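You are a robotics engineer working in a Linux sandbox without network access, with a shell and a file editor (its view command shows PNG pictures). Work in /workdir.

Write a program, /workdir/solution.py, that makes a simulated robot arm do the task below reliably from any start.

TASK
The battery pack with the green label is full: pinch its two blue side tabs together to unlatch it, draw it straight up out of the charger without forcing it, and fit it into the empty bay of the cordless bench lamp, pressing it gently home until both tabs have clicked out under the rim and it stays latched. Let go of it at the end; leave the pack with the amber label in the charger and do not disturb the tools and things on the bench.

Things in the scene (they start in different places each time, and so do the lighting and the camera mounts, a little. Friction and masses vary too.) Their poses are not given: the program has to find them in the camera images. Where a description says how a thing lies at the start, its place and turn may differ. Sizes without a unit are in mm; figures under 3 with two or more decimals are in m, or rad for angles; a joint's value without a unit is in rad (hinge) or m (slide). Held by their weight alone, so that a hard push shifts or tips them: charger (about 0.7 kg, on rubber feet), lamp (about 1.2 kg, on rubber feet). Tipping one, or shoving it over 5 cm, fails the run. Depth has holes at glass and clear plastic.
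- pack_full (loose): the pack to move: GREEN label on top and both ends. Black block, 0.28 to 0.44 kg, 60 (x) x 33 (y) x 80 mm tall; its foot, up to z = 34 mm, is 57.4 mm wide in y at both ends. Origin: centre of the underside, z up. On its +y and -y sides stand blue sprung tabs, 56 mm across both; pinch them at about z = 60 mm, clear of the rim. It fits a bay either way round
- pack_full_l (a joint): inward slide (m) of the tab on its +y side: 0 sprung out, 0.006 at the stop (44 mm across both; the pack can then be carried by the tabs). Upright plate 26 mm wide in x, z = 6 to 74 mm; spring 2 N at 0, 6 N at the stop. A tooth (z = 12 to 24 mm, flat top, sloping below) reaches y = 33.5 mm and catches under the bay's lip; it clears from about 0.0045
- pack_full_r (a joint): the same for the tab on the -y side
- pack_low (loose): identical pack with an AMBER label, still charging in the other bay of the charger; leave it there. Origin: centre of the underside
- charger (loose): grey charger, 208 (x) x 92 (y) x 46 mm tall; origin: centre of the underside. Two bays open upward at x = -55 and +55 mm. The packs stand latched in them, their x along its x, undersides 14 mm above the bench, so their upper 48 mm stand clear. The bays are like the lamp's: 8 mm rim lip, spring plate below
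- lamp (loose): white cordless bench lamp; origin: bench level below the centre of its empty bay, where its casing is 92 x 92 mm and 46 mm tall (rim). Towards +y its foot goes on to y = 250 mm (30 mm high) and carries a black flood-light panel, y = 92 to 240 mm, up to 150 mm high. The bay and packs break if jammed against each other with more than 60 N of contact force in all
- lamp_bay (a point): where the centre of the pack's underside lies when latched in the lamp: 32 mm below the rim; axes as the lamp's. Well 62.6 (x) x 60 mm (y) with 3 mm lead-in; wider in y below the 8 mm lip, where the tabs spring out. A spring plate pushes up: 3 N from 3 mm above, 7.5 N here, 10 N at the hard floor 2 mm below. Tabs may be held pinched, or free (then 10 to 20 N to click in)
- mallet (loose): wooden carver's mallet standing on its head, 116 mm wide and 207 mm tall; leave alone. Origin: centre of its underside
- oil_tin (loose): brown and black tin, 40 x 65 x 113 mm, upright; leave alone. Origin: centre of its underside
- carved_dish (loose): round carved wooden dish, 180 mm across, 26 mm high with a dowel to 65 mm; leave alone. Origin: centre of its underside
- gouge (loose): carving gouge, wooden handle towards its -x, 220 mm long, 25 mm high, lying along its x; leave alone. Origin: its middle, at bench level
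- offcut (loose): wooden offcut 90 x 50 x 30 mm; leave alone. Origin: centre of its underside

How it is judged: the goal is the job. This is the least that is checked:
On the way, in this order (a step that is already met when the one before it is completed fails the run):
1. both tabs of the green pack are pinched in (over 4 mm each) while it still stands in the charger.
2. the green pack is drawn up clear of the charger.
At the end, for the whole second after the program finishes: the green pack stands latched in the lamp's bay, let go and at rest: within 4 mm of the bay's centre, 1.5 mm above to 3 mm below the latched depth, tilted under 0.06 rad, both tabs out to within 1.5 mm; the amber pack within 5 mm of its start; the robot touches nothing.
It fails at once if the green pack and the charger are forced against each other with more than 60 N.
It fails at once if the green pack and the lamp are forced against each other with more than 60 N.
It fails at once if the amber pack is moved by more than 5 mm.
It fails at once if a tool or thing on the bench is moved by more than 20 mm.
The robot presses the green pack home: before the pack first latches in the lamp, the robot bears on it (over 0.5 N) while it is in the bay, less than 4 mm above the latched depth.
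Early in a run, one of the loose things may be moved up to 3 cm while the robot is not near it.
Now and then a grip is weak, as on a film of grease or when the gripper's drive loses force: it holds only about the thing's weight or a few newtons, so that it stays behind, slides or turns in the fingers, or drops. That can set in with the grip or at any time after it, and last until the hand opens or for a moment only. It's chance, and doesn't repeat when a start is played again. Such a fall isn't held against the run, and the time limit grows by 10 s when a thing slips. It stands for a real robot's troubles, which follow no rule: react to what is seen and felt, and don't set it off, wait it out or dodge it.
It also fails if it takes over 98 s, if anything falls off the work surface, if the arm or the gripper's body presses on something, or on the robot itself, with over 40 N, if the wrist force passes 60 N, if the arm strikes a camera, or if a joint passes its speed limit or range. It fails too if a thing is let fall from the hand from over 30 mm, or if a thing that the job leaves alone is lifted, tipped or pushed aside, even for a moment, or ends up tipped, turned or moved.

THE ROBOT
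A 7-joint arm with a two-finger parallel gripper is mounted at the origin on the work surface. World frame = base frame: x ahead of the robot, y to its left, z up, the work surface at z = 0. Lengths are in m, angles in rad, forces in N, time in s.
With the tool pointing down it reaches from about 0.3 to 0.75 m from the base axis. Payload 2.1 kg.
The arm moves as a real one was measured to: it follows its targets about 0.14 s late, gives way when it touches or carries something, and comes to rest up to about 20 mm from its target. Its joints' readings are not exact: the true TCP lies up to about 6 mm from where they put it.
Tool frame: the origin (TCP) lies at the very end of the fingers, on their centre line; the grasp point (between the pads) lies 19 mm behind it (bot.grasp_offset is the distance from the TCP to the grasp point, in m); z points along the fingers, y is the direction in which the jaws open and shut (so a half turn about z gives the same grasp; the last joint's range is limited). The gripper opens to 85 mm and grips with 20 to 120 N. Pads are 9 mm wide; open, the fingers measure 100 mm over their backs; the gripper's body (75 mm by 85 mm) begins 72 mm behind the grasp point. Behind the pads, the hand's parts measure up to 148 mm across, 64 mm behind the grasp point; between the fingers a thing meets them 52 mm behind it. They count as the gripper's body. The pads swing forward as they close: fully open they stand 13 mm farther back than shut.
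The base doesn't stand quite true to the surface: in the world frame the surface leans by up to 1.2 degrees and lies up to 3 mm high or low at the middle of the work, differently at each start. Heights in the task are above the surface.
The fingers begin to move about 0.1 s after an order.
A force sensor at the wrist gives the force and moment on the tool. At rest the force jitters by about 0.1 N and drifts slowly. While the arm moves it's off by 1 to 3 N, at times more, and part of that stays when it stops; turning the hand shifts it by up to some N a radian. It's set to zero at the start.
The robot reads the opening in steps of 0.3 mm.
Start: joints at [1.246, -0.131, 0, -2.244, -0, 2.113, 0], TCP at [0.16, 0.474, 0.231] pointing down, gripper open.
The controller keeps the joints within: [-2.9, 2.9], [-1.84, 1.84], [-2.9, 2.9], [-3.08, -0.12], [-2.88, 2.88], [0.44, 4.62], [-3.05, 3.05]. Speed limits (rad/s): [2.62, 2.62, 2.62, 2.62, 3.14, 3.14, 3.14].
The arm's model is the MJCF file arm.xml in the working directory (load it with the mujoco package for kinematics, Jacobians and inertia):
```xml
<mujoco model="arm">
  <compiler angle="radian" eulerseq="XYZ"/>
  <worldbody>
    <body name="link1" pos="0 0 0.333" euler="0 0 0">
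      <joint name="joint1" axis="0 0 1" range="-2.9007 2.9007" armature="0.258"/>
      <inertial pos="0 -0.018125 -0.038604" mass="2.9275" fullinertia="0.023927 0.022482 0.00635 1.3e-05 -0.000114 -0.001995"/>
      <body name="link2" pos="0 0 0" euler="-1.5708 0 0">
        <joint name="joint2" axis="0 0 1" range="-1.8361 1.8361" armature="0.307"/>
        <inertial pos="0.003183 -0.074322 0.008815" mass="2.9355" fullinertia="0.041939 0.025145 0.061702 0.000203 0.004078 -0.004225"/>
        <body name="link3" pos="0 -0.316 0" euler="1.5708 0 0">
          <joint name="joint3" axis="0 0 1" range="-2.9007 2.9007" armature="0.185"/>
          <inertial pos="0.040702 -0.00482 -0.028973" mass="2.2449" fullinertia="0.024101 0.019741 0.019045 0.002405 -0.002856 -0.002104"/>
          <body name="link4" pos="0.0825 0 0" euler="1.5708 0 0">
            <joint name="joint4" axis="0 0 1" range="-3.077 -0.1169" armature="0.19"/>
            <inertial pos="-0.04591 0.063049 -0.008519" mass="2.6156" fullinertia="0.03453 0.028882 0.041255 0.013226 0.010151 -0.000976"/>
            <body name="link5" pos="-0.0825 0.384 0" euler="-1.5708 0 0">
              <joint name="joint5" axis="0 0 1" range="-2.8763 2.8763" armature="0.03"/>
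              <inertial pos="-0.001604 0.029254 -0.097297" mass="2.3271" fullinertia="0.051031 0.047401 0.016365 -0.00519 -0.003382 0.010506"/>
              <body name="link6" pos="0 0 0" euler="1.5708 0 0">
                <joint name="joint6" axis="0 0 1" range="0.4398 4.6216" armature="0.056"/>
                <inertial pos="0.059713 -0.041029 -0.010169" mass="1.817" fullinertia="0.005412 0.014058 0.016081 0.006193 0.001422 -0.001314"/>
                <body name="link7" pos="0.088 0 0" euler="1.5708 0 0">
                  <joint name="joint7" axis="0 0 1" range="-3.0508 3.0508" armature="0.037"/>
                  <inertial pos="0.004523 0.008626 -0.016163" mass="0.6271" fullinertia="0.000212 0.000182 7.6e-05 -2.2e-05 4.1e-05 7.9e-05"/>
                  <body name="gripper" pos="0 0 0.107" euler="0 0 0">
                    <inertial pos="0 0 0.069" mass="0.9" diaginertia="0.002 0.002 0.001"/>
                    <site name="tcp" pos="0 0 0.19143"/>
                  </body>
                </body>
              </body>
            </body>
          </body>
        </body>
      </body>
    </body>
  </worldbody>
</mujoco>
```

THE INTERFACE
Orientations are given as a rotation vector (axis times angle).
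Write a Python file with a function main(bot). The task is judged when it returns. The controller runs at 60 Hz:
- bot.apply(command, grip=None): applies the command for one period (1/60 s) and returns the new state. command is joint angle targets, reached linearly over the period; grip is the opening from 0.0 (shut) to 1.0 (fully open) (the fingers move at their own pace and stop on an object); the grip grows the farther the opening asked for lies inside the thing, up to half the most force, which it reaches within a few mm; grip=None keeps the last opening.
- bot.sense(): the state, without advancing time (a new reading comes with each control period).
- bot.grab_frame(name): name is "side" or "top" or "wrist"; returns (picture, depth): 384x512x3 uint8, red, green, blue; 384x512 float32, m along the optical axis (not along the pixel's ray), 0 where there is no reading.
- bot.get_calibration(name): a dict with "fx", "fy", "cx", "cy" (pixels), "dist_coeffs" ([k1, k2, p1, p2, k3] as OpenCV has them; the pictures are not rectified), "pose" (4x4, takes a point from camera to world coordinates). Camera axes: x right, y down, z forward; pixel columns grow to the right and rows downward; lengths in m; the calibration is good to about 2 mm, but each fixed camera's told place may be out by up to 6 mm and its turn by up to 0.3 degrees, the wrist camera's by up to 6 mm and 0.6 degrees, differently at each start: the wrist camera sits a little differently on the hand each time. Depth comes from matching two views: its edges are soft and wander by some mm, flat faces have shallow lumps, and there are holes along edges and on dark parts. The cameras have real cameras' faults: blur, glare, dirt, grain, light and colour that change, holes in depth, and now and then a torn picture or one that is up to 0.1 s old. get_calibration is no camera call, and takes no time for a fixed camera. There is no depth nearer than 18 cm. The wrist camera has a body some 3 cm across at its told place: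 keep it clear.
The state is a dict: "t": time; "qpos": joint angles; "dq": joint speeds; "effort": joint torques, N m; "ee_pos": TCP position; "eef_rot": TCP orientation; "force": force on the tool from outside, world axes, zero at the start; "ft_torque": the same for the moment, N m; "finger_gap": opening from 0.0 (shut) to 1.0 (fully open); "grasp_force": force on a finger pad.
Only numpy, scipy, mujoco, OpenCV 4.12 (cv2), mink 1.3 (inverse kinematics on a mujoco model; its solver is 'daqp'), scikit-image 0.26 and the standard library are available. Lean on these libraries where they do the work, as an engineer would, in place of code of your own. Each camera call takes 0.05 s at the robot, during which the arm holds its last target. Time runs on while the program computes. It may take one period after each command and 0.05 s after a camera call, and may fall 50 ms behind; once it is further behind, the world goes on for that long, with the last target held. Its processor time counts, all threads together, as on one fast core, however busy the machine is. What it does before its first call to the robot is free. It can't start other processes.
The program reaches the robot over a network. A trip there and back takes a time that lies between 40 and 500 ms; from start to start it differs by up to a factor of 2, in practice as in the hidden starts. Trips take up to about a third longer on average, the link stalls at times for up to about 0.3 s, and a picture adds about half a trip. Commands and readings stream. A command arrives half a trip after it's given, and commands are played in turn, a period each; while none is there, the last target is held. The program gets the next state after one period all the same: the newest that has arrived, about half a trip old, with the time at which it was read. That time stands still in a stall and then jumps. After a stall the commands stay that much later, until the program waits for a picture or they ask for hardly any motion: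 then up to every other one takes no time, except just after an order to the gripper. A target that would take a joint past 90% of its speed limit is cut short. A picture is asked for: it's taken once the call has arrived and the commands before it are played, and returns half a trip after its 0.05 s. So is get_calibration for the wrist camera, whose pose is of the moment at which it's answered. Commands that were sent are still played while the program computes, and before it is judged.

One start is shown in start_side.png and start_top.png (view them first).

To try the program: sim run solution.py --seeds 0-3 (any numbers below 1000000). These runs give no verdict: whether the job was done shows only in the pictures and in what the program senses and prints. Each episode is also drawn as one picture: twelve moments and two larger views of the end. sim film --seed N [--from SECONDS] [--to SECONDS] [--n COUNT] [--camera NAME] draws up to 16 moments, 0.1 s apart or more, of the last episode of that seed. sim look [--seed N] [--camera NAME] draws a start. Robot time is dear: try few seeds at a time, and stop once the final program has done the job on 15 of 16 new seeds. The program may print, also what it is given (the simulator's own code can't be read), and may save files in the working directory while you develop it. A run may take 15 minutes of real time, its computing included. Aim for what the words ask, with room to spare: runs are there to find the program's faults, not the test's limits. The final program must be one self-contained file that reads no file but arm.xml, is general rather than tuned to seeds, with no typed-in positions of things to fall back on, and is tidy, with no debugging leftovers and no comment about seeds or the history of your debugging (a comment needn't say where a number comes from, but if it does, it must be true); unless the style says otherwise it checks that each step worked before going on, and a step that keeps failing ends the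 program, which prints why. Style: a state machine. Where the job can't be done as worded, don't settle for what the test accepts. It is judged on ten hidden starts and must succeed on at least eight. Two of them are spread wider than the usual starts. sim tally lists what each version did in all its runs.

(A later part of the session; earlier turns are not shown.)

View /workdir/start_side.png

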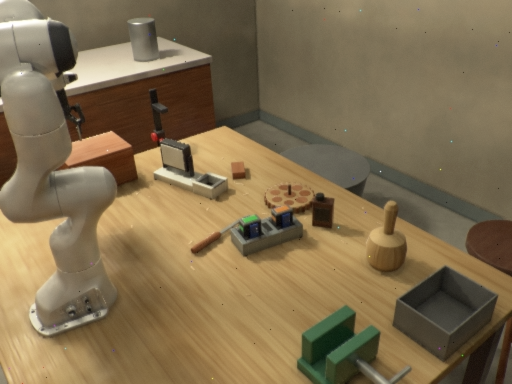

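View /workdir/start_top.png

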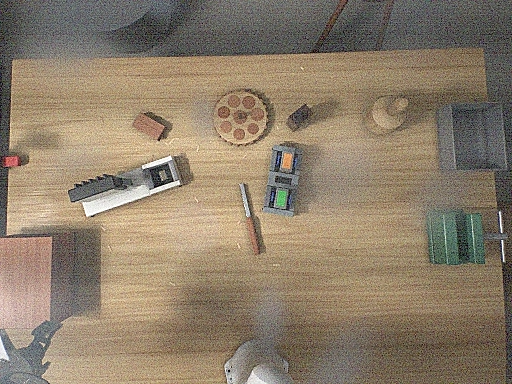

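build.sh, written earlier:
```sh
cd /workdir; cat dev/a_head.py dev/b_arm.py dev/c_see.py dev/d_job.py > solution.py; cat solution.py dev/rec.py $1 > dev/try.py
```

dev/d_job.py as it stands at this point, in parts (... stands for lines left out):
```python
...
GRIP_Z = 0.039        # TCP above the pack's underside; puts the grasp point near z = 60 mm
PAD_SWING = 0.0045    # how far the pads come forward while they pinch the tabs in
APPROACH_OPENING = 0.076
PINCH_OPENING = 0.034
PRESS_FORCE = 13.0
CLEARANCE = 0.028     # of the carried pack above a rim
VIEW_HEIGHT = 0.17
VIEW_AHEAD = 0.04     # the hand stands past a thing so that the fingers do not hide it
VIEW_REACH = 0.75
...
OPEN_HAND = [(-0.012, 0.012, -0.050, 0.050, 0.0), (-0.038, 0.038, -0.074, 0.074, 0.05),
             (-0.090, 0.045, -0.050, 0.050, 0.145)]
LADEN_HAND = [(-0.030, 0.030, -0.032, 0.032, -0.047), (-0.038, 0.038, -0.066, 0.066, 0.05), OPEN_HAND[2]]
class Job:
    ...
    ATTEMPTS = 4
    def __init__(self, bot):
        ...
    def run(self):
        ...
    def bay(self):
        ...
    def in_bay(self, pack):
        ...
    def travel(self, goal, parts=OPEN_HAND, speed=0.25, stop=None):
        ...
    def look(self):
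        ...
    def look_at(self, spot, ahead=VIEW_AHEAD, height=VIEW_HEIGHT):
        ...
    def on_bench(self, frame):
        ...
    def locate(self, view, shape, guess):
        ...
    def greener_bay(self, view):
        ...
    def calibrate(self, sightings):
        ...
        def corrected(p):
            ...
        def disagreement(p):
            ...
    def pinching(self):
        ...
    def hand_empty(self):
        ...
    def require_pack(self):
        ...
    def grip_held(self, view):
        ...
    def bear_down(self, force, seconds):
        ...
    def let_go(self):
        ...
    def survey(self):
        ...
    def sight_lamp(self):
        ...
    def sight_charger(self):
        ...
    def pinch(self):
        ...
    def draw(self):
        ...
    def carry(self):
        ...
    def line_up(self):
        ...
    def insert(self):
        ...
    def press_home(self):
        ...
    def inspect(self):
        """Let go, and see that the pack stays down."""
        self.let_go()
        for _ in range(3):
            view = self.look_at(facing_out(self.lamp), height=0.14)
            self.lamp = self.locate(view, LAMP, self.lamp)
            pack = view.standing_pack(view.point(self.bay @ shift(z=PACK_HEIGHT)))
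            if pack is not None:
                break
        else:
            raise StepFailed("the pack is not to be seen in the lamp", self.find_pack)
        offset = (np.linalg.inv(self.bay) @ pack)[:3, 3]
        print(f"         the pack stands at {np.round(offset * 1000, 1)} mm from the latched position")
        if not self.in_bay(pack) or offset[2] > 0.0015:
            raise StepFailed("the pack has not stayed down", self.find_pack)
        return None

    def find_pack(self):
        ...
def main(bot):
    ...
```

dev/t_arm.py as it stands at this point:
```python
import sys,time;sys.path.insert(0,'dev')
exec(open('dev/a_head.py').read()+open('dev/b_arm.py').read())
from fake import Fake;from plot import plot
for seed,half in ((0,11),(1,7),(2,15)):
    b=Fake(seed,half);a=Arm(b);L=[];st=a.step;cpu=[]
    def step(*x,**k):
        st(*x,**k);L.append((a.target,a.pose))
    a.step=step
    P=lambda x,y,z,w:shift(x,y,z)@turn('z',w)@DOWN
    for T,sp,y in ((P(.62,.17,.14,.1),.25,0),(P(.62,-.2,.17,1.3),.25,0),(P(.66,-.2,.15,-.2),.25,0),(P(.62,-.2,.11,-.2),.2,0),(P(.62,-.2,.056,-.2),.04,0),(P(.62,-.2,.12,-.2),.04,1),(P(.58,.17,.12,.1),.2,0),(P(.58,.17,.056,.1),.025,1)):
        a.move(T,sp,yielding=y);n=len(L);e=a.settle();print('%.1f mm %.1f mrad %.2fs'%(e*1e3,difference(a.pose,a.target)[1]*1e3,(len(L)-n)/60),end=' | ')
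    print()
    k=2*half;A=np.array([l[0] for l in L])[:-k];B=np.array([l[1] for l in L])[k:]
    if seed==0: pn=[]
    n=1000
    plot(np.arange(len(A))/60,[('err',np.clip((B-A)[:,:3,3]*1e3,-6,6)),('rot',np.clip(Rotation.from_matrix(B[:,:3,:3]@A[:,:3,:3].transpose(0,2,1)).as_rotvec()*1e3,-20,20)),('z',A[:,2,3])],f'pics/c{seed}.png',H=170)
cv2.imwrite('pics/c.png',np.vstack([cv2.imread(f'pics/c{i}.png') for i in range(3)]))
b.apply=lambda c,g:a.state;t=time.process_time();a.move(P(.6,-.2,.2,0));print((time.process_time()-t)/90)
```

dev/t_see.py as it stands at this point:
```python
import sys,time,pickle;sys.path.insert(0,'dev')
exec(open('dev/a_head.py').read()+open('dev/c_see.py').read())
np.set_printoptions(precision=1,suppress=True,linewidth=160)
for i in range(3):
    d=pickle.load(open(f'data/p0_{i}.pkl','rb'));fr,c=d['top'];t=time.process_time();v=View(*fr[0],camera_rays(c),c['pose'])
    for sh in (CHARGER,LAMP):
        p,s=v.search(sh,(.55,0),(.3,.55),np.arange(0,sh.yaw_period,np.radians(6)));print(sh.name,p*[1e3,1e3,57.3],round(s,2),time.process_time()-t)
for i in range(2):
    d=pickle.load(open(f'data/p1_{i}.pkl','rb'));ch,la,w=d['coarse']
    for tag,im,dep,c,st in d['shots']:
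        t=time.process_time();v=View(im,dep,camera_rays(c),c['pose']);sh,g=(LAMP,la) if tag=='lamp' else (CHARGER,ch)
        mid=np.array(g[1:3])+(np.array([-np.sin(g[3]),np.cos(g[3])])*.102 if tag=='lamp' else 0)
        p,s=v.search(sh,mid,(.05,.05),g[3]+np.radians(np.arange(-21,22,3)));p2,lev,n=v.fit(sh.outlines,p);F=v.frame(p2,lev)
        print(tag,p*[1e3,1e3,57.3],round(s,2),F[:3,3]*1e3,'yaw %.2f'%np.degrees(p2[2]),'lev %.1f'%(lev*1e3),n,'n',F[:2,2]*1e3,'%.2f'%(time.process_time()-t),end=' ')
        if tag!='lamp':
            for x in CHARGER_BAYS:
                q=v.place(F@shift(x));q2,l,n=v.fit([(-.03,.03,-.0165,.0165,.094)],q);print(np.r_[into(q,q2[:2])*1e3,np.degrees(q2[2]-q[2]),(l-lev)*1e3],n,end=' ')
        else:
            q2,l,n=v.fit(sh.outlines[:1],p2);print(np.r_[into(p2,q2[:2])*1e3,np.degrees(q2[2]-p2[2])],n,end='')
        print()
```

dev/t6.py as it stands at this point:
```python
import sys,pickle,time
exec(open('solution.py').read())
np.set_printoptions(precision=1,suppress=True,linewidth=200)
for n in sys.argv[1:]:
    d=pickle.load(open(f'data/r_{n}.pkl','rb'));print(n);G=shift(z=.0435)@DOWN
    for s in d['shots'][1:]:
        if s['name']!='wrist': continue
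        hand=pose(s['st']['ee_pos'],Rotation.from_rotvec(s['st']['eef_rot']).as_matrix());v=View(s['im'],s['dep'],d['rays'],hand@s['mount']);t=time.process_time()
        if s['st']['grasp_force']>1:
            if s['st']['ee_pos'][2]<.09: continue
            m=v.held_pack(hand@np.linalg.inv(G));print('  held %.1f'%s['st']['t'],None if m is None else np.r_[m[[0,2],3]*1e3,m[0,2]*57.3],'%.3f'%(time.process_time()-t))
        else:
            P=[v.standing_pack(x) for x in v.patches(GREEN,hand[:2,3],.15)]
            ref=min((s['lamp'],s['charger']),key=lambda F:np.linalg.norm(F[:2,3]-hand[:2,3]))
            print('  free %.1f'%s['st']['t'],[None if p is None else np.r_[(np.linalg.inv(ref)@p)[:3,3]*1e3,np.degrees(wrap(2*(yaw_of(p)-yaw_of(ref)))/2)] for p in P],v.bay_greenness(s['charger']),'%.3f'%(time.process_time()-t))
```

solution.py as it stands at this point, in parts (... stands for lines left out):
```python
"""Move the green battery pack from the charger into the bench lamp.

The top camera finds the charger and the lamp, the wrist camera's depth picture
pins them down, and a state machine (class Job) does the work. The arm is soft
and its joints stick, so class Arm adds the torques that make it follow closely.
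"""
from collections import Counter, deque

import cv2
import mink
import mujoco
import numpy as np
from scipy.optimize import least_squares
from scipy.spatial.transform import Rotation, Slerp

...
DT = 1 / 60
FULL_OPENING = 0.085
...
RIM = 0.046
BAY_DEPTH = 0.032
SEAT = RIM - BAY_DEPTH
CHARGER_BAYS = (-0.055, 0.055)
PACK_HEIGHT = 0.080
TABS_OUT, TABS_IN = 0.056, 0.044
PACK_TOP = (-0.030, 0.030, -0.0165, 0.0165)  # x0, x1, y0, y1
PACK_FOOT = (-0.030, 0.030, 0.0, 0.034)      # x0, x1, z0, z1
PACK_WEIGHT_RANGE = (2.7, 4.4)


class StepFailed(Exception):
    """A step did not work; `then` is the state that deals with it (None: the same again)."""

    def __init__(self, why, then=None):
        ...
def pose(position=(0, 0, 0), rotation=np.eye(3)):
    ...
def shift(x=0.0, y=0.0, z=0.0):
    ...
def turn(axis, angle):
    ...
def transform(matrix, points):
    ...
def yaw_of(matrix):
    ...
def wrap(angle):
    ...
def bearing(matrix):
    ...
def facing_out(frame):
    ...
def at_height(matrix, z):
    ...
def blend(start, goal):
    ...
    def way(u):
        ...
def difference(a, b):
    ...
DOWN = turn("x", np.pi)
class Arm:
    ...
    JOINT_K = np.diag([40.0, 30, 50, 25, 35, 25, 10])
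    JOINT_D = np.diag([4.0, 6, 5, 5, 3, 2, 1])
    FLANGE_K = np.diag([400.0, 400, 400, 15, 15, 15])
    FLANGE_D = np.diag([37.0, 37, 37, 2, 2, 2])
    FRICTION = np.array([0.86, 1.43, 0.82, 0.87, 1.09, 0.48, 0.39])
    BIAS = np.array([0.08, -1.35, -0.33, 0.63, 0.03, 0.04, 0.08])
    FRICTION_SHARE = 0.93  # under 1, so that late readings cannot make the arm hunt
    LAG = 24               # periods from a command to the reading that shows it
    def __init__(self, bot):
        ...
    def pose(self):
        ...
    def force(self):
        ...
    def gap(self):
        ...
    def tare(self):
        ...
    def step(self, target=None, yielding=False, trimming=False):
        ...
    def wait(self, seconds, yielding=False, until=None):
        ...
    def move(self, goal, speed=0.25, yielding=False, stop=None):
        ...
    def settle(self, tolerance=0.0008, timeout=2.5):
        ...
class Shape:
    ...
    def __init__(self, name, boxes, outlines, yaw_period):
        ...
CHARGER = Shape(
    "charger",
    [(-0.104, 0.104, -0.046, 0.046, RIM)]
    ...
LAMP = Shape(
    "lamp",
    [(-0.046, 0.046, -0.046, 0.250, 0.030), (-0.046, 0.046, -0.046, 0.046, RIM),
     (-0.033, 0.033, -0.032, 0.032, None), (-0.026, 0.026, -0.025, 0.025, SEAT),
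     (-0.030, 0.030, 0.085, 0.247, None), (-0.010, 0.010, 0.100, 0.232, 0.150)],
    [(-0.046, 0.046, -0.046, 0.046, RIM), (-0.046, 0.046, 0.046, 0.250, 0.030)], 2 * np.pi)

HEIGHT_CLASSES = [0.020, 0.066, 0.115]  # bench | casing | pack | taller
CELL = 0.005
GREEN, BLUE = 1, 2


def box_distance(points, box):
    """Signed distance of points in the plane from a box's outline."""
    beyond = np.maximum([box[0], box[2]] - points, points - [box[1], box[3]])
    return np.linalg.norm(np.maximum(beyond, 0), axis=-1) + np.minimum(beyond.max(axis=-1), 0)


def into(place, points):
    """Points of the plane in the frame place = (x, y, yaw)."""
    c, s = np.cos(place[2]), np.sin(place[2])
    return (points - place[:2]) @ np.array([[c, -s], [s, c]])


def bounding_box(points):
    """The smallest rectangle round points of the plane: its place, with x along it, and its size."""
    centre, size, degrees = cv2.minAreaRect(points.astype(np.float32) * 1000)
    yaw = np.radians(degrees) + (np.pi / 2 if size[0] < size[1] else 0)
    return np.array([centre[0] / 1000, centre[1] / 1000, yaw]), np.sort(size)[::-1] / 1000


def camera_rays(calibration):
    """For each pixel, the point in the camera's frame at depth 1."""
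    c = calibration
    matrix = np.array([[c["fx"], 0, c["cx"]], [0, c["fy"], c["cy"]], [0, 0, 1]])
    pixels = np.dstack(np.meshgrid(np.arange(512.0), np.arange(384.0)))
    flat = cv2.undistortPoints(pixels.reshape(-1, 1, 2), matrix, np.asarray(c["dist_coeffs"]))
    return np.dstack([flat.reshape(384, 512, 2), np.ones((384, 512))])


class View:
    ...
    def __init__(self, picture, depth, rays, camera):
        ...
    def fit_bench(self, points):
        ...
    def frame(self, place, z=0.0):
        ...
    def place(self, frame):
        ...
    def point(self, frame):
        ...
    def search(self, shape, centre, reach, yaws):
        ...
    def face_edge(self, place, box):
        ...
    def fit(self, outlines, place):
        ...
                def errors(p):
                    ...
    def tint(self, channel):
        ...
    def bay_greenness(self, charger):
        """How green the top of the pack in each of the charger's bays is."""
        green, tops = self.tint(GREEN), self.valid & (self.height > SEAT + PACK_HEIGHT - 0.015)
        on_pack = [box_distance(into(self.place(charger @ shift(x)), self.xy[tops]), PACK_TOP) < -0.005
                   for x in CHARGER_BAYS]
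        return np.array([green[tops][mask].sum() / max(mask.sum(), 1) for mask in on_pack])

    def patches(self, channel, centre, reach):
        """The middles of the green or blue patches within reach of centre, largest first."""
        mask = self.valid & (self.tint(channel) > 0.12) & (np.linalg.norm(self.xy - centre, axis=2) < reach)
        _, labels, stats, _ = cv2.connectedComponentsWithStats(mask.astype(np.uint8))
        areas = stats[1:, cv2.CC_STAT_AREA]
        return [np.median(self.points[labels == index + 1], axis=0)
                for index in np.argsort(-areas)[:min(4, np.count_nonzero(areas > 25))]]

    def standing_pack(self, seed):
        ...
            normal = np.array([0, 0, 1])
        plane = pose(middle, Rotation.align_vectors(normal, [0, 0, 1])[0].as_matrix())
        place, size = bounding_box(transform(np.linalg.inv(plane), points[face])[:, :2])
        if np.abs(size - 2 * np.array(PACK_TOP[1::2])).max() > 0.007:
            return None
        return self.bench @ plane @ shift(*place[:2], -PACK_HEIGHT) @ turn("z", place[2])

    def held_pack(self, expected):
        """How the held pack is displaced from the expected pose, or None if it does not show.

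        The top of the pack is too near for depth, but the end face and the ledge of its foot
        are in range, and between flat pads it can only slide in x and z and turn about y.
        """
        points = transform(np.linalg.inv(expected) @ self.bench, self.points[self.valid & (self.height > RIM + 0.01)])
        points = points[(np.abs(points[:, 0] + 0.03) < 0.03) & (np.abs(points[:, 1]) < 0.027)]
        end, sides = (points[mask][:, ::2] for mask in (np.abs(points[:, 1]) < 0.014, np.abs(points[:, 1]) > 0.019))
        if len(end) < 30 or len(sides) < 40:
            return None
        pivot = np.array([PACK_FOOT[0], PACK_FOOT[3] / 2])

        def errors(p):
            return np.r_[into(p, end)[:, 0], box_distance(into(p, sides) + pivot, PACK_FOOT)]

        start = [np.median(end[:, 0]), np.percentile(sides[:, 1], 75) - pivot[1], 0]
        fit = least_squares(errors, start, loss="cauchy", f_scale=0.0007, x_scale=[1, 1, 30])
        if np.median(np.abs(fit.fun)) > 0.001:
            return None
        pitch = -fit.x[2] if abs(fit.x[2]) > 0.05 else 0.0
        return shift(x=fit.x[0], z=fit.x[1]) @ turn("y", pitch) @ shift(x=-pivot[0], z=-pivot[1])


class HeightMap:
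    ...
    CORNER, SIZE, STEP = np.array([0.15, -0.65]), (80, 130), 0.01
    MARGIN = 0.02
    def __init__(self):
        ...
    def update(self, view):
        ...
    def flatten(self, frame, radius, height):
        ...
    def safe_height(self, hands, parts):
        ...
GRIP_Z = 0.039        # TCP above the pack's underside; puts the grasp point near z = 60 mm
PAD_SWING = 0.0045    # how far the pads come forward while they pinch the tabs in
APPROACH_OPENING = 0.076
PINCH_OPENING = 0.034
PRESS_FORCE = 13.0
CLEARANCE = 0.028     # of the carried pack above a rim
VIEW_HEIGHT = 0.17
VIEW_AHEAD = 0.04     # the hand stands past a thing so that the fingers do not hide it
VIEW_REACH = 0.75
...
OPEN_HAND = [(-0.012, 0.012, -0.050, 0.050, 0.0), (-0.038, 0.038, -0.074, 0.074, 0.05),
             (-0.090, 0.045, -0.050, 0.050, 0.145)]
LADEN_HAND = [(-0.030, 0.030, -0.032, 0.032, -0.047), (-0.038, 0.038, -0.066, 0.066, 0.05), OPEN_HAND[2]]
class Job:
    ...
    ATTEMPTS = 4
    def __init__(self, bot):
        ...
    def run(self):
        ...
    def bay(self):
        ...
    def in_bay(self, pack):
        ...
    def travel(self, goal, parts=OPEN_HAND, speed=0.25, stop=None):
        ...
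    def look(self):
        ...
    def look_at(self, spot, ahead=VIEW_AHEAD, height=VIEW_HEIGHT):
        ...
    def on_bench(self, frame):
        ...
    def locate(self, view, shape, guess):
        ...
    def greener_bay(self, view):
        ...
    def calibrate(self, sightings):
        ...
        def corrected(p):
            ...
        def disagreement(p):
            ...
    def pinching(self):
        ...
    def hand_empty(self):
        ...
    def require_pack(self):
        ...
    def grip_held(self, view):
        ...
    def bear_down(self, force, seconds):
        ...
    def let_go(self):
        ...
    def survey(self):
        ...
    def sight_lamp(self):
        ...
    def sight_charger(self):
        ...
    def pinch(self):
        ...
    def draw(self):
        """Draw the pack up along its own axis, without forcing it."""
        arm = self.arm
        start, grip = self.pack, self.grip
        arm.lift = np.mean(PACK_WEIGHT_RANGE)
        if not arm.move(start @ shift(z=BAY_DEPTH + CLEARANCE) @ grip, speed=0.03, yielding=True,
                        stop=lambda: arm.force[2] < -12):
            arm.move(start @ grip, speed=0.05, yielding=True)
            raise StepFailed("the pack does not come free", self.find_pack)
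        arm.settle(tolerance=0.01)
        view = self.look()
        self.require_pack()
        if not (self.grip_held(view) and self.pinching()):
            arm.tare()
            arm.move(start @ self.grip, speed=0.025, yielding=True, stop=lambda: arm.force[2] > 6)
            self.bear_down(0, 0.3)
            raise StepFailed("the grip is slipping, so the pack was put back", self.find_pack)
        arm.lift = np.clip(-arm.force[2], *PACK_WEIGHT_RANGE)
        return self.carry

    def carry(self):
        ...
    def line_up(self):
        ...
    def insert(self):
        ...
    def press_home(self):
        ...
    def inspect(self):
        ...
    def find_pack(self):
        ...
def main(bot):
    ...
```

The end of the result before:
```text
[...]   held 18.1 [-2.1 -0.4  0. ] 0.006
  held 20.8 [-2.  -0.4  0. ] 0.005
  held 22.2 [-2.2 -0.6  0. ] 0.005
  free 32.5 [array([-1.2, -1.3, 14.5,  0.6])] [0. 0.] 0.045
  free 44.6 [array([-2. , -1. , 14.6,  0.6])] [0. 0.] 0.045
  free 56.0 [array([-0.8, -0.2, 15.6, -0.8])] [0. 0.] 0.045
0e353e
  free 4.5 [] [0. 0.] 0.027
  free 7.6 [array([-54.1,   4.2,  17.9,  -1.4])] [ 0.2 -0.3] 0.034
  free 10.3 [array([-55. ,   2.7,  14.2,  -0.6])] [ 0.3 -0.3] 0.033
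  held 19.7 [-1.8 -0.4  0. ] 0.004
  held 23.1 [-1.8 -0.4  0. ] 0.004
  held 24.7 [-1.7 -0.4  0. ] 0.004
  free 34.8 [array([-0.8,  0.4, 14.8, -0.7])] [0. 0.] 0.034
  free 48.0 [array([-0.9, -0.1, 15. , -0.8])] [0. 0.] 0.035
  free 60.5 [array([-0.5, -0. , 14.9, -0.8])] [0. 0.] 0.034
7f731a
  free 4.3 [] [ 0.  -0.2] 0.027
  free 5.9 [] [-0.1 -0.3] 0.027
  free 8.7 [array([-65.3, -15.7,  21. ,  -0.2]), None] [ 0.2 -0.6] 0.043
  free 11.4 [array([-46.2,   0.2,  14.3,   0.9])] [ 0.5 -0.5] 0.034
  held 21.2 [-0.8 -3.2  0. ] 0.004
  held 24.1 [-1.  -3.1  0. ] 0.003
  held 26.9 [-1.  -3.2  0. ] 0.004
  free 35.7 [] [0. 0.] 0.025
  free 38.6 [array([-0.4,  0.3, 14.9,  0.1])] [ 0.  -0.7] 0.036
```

```bash
cd /workdir; sed -i 's/offset\[2\] > 0.0015/offset[2] > 0.002/' dev/d_job.py; sh dev/build.sh dev/hook_drop.py; sim run dev/try.py --seeds 7-10
```

```text
seed 7: ran (32.12 s, 1.04 s of it while the program computed)
  peaks (forces smoothed over 0.04 s; joint_speed as a share of its limit): {'wrist_N': 6.51, 'joint_speed': 0.58}
  printed:
    /workdir/data/r_067b63.pkl
      0.0 s  survey
      0.0 s  sight_lamp
      3.8 s  sight_charger
      9.2 s  pinch
     14.6 s  draw
    moved [-0.1504  0.0038  0.    ]
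     17.7 s  carry
    HOOK drop at 0.8088235294117647 [0.4545 0.1564]
             failed: the pack has left the fingers
     19.8 s  find_pack
             failed: the pack is not standing anywhere in sight
     22.4 s  find_pack
             failed: the pack is not standing anywhere in sight
     25.1 s  find_pack
             failed: the pack is not standing anywhere in sight
     27.9 s  find_pack
    Giving up: find_pack keeps failing: the pack is not standing anywhere in sight.
seed 8: ran (32.25 s, 1.07 s of it while the program computed)
  peaks (forces smoothed over 0.04 s; joint_speed as a share of its limit): {'wrist_N': 5.78, 'joint_speed': 0.57}
  printed:
    /workdir/data/r_43f5e2.pkl
      0.0 s  survey
      0.0 s  sight_lamp
      4.5 s  sight_charger
      9.8 s  pinch
     14.8 s  draw
    moved [-0.9226  0.061   0.    ]
     17.9 s  carry
    HOOK drop at 0.4245098039215687 [0.6035 0.0781]
             failed: the pack has left the fingers
     19.2 s  find_pack
             failed: the pack is not standing anywhere in sight
     22.1 s  find_pack
             failed: the pack is not standing anywhere in sight
     24.9 s  find_pack
             failed: the pack is not standing anywhere in sight
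     27.9 s  find_pack
    Giving up: find_pack keeps failing: the pack is not standing anywhere in sight.
seed 9: ran (46.12 s, 1.04 s of it while the program computed)
  peaks (forces smoothed over 0.04 s; joint_speed as a share of its limit): {'wrist_N': 11.68, 'joint_speed': 0.57}
  printed:
    /workdir/data/r_57a41e.pkl
      0.0 s  survey
      0.0 s  sight_lamp
      4.1 s  sight_charger
      9.6 s  pinch
     14.7 s  draw
    moved [0.8518 0.6468 0.    ]
     17.7 s  carry
    HOOK drop at 0.4492156862745098 [ 0.5254 -0.0514]
             failed: the pack has left the fingers
     19.3 s  find_pack
    pack [[0.0149 0.0056 0.9999]
     [0.4899 0.0596 0.001 ]] 0.36891970393085927
     23.9 s  pinch
     29.1 s  draw
    moved [-0.813   0.2824  0.    ]
     32.2 s  carry
     33.3 s  line_up
    moved [-0.031   0.1021  0.    ]
    lamp [-1.2844  0.0147  0.5132]
     36.1 s  insert
     38.5 s  press_home
             the tabs spring out with 3.1 N
     41.9 s  inspect
             the pack stands at [-1.4 -0.3  0.8] mm from the latched position
     44.5 s  done: the green pack is latched in the lamp
seed 10: ran (33.49 s, 1.06 s of it while the program computed)
  peaks (forces smoothed over 0.04 s; joint_speed as a share of its limit): {'wrist_N': 5.9, 'joint_speed': 0.57}
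  printed:
    /workdir/data/r_d583db.pkl
      0.0 s  survey
      0.0 s  sight_lamp
      4.2 s  sight_charger
      9.9 s  pinch
     15.1 s  draw
    moved [0.7821 0.3893 0.    ]
     18.1 s  carry
    HOOK drop at 0.7045098039215686 [0.4487 0.0275]
             failed: the pack has left the fingers
     20.5 s  find_pack
             failed: the pack is not standing anywhere in sight
     23.4 s  find_pack
             failed: the pack is not standing anywhere in sight
     26.2 s  find_pack
             failed: the pack is not standing anywhere in sight
     29.1 s  find_pack
    Giving up: find_pack keeps failing: the pack is not standing anywhere in sight.
seed 7 drawn, picture: /workdir/pics/film_15_7.png
seed 8 drawn, picture: /workdir/pics/film_15_8.png
seed 9 drawn, picture: /workdir/pics/film_15_9.png
seed 10 drawn, picture: /workdir/pics/film_15_10.png
4 run
```

```bash
cd /workdir; for n in 067b63 43f5e2 d583db; do python dev/show.py $n 19 29; cp pics/a.png pics/a_$n.png; done; python -c "
import cv2,numpy as np
cv2.imwrite('pics/a.png',np.vstack([cv2.imread(f'pics/a_{n}.png')[:300] for n in '067b63 43f5e2 d583db'.split()]))"; sim film --seed 8 --from 18.3 --to 19.8 --n 12
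```

View /workdir/pics/a.png

```text
picture: /workdir/pics/part_0_8.png
```

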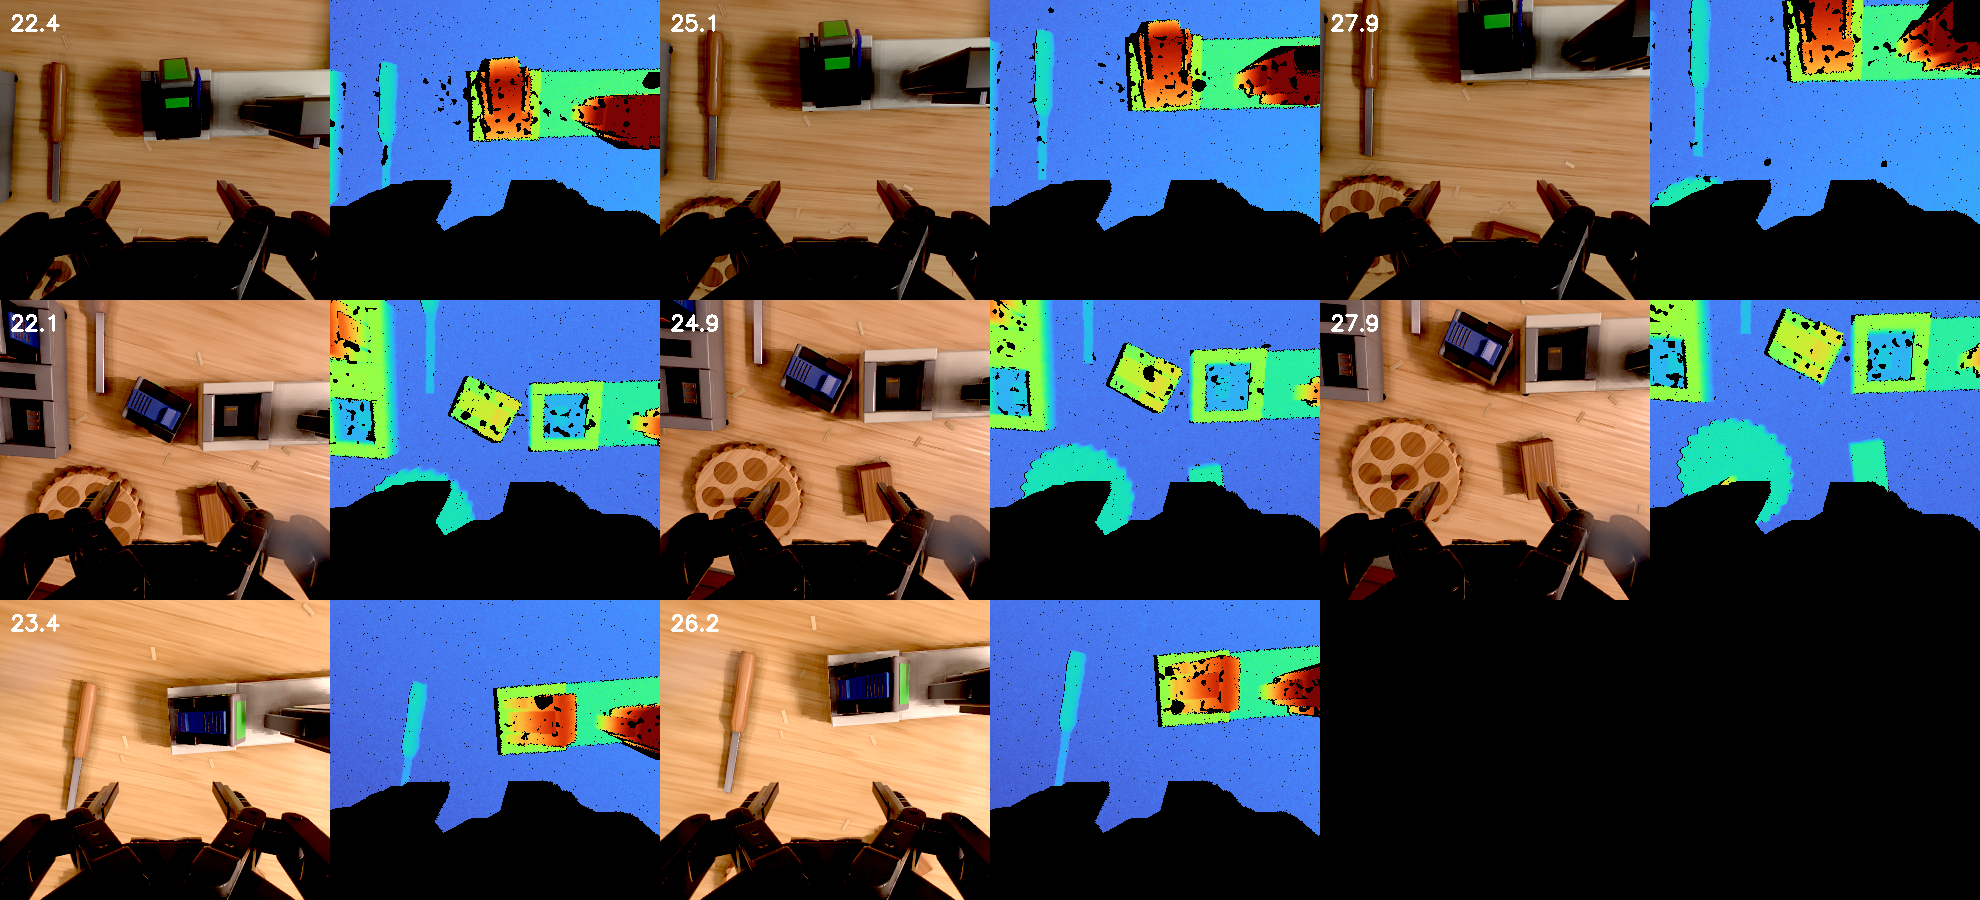

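```bash
cd /workdir; python - <<'E'
def rep(a,b):
    global s
    assert a in s,a
    s=s.replace(a,b)
def between(a,b,new):
    global s
    i=s.index(a);j=s.index(b,i) if b else len(s);s=s[:i]+new+s[j:]
p='dev/a_head.py';s=open(p).read()
rep("PACK_WEIGHT_RANGE",'''PACK_PARTS = np.array([                      # low and high corners in the quarter x > 0, y > 0
    [[-0.030, -0.0165, 0.0], [0.030, 0.0165, 0.080]],    # block
    [[0.016, -0.0287, 0.0], [0.030, 0.0287, 0.034]],     # foot
    [[-0.013, 0.0245, 0.006], [0.013, 0.028, 0.074]]])   # tab
PACK_WEIGHT_RANGE''')
open(p,'w').write(s)
p='dev/c_see.py';s=open(p).read()
between("def bounding_box","def camera_rays",'''def pack_distance(pack, points):
    """Signed distance of points from the surface of a pack at a pose."""
    local = (points - pack[:3, 3]) @ pack[:3, :3]
    local[:, :2] = np.abs(local[:, :2])
    beyond = np.maximum(PACK_PARTS[:, :1] - local, local - PACK_PARTS[:, 1:])
    outside = np.maximum(beyond, 0)
    return (np.sqrt(np.einsum("bpi,bpi->bp", outside, outside)) + np.minimum(beyond.max(axis=2), 0)).min(axis=0)


def refine_pack(pack, surface, empty, scale):
    """Move a pack's pose so that it meets the surface points and keeps clear of the empty ones."""
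    middle = shift(z=PACK_HEIGHT / 2)
    points = np.r_[surface, empty]

    def moved(p):
        return pack @ middle @ pose(p[:3], cv2.Rodrigues(p[3:] * 30)[0]) @ shift(z=-PACK_HEIGHT / 2)

    def errors(p):
        distance = pack_distance(moved(p), points)
        return np.r_[distance[:len(surface)], np.minimum(distance[len(surface):], 0)]
    return moved(least_squares(errors, np.zeros(6), loss="arctan", f_scale=scale, x_scale=0.01, max_nfev=12).x)


''')
between("    def patches","    def held_pack",'''    def pack_guesses(self, near):
        """Poses that would put a label or a tab on one of the larger green or blue patches."""
        for channel, faces in PACK_FACES.items():
            _, labels, stats, _ = cv2.connectedComponentsWithStats((near & (self.tint(channel) > 0.12)).astype(np.uint8))
            areas = stats[1:, cv2.CC_STAT_AREA]
            for index in np.argsort(-areas)[:min(2, np.count_nonzero(areas > 50))]:
                patch = self.points[labels == index + 1]
                middle = np.median(patch, axis=0)
                along, _, normal = np.linalg.svd(patch - patch.mean(axis=0), full_matrices=False)[2]
                normal *= np.sign(normal @ (self.point(self.camera) - middle))
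                frame = pose(middle, np.column_stack([along, np.cross(normal, along), normal]))
                for face, quarter in product(faces, range(4)):
                    yield frame @ turn("z", quarter * np.pi / 2) @ np.linalg.inv(face)

    def loose_pack(self, near):
        """The green pack's pose, however it lies, from the pixels marked near; None if nothing fits."""
        points = self.points[near]
        coloured = np.maximum(self.tint(GREEN), self.tint(BLUE))[near] > 0.12
        towards = self.point(self.camera) - points
        towards /= np.linalg.norm(towards, axis=1, keepdims=True)

        def evidence(pack, count):
            """Points seen on things round the pack, points seen to be empty, and the thinning used."""
            close = np.flatnonzero(np.linalg.norm(points - transform(pack, PACK_MIDDLE), axis=1) < 0.09)
            stride = len(close) // count + 1
            close = close[::stride]
            empty = np.concatenate([points[close] + gap * towards[close] for gap in (0.007, 0.018, 0.035)])
            return points[close][points[close, 2] > 0.012], empty[pack_distance(pack, empty) < 0.008], stride

        def score(pack):
            surface, empty, stride = evidence(pack, 2000)
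            met, crossed = np.abs(pack_distance(pack, surface)) < 0.002, pack_distance(pack, empty) < -0.002
            painted = transform(np.linalg.inv(pack), points[coloured][np.abs(pack_distance(pack, points[coloured])) < 0.003])
            in_place = (painted[:, 2] > 0.04) | (np.abs(painted[:, 0]) < 0.015)
            return stride * (met.sum() - 2 * crossed.sum()) + 2 * in_place.sum() - 2 * (~in_place).sum()

        rough = []
        for pack in self.pack_guesses(near):
            if pack[2, 2] > -0.5 and transform(pack, PACK_MIDDLE)[2] > 0.015:
                rough.append(refine_pack(pack, *evidence(pack, 350)[:2], scale=0.005))
        fine = [refine_pack(pack, *evidence(pack, 1500)[:2], scale=0.002) for pack in sorted(rough, key=score)[-3:]]
        pack = max(fine, key=score, default=None)
        self.dbg = sorted([score(p) for p in fine]), len(rough)
        return self.bench @ pack if pack is not None and score(pack) > 900 else None

''')
rep("GREEN, BLUE = 1, 2\n",'''GREEN, BLUE = 1, 2
PACK_MIDDLE = np.array([0, 0, PACK_HEIGHT / 2])
PACK_FACES = {  # frames on the pack's coloured faces, z outward
    GREEN: [shift(z=PACK_HEIGHT), shift(x=0.030, z=0.062) @ turn("y", np.pi / 2)],
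    BLUE: [shift(y=-0.028, z=0.045) @ turn("x", np.pi / 2)]}
''')
open(p,'w').write(s)
p='dev/a_head.py';s=open(p).read();rep("from collections import Counter, deque\n","from collections import Counter, deque\nfrom itertools import product\n");open(p,'w').write(s)
E
sh dev/build.sh; cat > dev/t7.py <<'E'
import sys,pickle,time
exec(open('solution.py').read())
np.set_printoptions(precision=1,suppress=True,linewidth=200)
T=[]
for n in sys.argv[1:]:
    d=pickle.load(open(f'data/r_{n}.pkl','rb'));print(n)
    for s in [s for s in d['shots'][1:] if s['name']=='wrist' and s['st']['grasp_force']<1 and s['st']['t']>19][:3]:
        hand=pose(s['st']['ee_pos'],Rotation.from_rotvec(s['st']['eef_rot']).as_matrix());v=View(s['im'],s['dep'],d['rays'],hand@s['mount']);t=time.process_time()
        near=v.valid&(np.linalg.norm(v.xy-v.place(s['pack'])[:2],axis=2)<.25)&~((box_distance(into(v.place(s['charger']),v.xy),(-.1,.1,-.04,.04))<0))
        p=v.loose_pack(near);im=(255*(s['im'][...,::-1]/255)**.5).astype(np.uint8);im=cv2.resize(im,None,fx=3,fy=3);c=np.array([768,500])
        print(' %.1f'%s['st']['t'],None if p is None else [(np.linalg.inv(s['lamp'])@p)[:3,3]*1e3,(np.linalg.inv(s['lamp'])@p)[:3,2]*57.3,round(np.degrees(wrap(2*(yaw_of(p)-yaw_of(s['lamp'])))/2),1)],v.dbg,'%.2f'%(time.process_time()-t))
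        if p is not None:
            px=lambda X:(lambda Q:((Q[:,:2]/Q[:,2:]*214.81+[256,192])*3).astype(int))(transform(np.linalg.inv(v.camera)@p,X))
            for lo,hi in PACK_PARTS:
              for m in ([1,1,1],[-1,-1,1]):
                C=np.array(list(product(*zip(lo,hi))))*m;U=px(C)
                for i in range(8):
                    for b in (1,2,4):
                        if not i&b: cv2.line(im,tuple(map(int,U[i])),tuple(map(int,U[i|b])),(0,255,255),1)
            c=px(PACK_MIDDLE[None])[0]
        T.append(cv2.getRectSubPix(im,(320,320),(float(c[0]),float(c[1]))))
while len(T)%6: T.append(T[0]*0)
cv2.imwrite('pics/a.png',np.vstack([np.hstack(T[k:k+6]) for k in range(0,len(T),6)]))
E
python dev/t7.py 067b63 43f5e2 d583db 57a41e a5a611 92677d fda560 0e353e 7f731a
```

View /workdir/pics/a.png

```text
067b63
 22.4 [array([ 7.9, -4.8, 43.1]), array([-47.3,  -2.9,  32.2]), np.float64(0.9)] ([np.int64(4473), np.int64(4473), np.int64(4485)], 16) 0.90
 25.1 [array([ 8.3, -5.3, 43.3]), array([-47.5,  -3.1,  31.9]), np.float64(0.9)] ([np.int64(4772), np.int64(4772), np.int64(4776)], 17) 1.02
 27.9 [array([ 8.4, -5.5, 43.1]), array([-47.3,  -3.6,  32.2]), np.float64(1.1)] ([np.int64(3486), np.int64(4722), np.int64(4750)], 17) 0.99
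43f5e2
 22.1 [array([  5.9, -75.6,  33.8]), array([-27.7, -49.8,  -6.4]), np.float64(-29.1)] ([np.int64(1116), np.int64(3037), np.int64(4090)], 4) 0.28
 24.9 [array([  5.3, -75.2,  34. ]), array([-28.3, -49.4,  -6.4]), np.float64(-29.8)] ([np.int64(576), np.int64(2643), np.int64(4296)], 4) 0.32
 27.9 [array([  6.2, -74.8,  34.2]), array([-27.7, -49.8,  -6.3]), np.float64(-29.1)] ([np.int64(1180), np.int64(3096), np.int64(4914)], 4) 0.35
d583db
 23.4 [array([ -2.2, -41.2,  33.6]), array([-0.2, 41.2, 39.8]), np.float64(0.6)] ([np.int64(5458), np.int64(5530), np.int64(5530)], 10) 0.74
 26.2 [array([ -1.8, -41.4,  33.4]), array([ 0. , 41.1, 40. ]), np.float64(-0.2)] ([np.int64(5782), np.int64(5782), np.int64(5820)], 10) 0.99
 29.1 [array([ -2.1, -42. ,  33.4]), array([-0.1, 41.2, 39.8]), np.float64(0.1)] ([np.int64(6920), np.int64(6928), np.int64(6928)], 10) 0.66
57a41e
 22.4 [array([  2.9, -81.7,   0.5]), array([ 0.3, -0.8, 57.3]), np.float64(-1.3)] ([np.int64(2257), np.int64(3378), np.int64(3378)], 13) 0.56
 23.9 [array([  3.2, -82.4,   0.8]), array([ 0. ,  0.2, 57.3]), np.float64(-0.1)] ([np.int64(2495), np.int64(3322), np.int64(3322)], 14) 0.80
 44.5 [array([-2.6,  1.1, 14.8]), array([ 0.1, -0.9, 57.3]), np.float64(-0.6)] ([np.int64(3228), np.int64(4868), np.int64(4868)], 14) 0.92
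a5a611
 34.8 [array([-5. ,  0.9, 14.9]), array([ 0.5, -0.1, 57.3]), np.float64(0.8)] ([np.int64(3320), np.int64(4788), np.int64(4788)], 14) 0.97
92677d
 33.0 [array([-2.9,  2.1, 14.6]), array([ 0.4, -1. , 57.3]), np.float64(-1.6)] ([np.int64(2496), np.int64(3840), np.int64(3840)], 14) 0.91
 45.1 [array([-3.5,  3. , 14.7]), array([ 0.1, -1.6, 57.3]), np.float64(-1.0)] ([np.int64(2446), np.int64(3984), np.int64(3984)], 13) 0.84
 56.4 [array([-4. ,  2. , 14.7]), array([ 0.2, -0.4, 57.3]), np.float64(0.2)] ([np.int64(2770), np.int64(3864), np.int64(3864)], 14) 0.87
fda560
 32.5 [array([-4.9,  1.2, 14.7]), array([ 0.8, -1. , 57.3]), np.float64(-3.4)] ([np.int64(2908), np.int64(3764), np.int64(3764)], 14) 0.82
 44.6 [array([-3.9,  0.4, 14.8]), array([ 0.6, -0.6, 57.3]), np.float64(-2.4)] ([np.int64(2582), np.int64(3790), np.int64(3790)], 11) 0.85
 56.0 [array([-3. , -2. , 15.8]), array([ 0.3,  1.2, 57.3]), np.float64(1.1)] ([np.int64(2642), np.int64(3724), np.int64(3724)], 14) 1.03
0e353e
 34.8 [array([-2.8, -0.8, 14.9]), array([-0.1,  0.6, 57.3]), np.float64(-0.4)] ([np.int64(2878), np.int64(4048), np.int64(4048)], 14) 1.07
 48.0 [array([-3.1, -2. , 15.1]), array([ 0.2,  1. , 57.3]), np.float64(-0.1)] ([np.int64(2582), np.int64(3976), np.int64(3976)], 13) 1.06
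 60.5 [array([-3.2, -2.1, 15. ]), array([ 0.6,  1.2, 57.3]), np.float64(-0.7)] ([np.int64(2540), np.int64(4064), np.int64(4064)], 13) 1.02
7f731a
 35.7 None ([], 0) 0.09
 38.6 None ([], 0) 0.09
```

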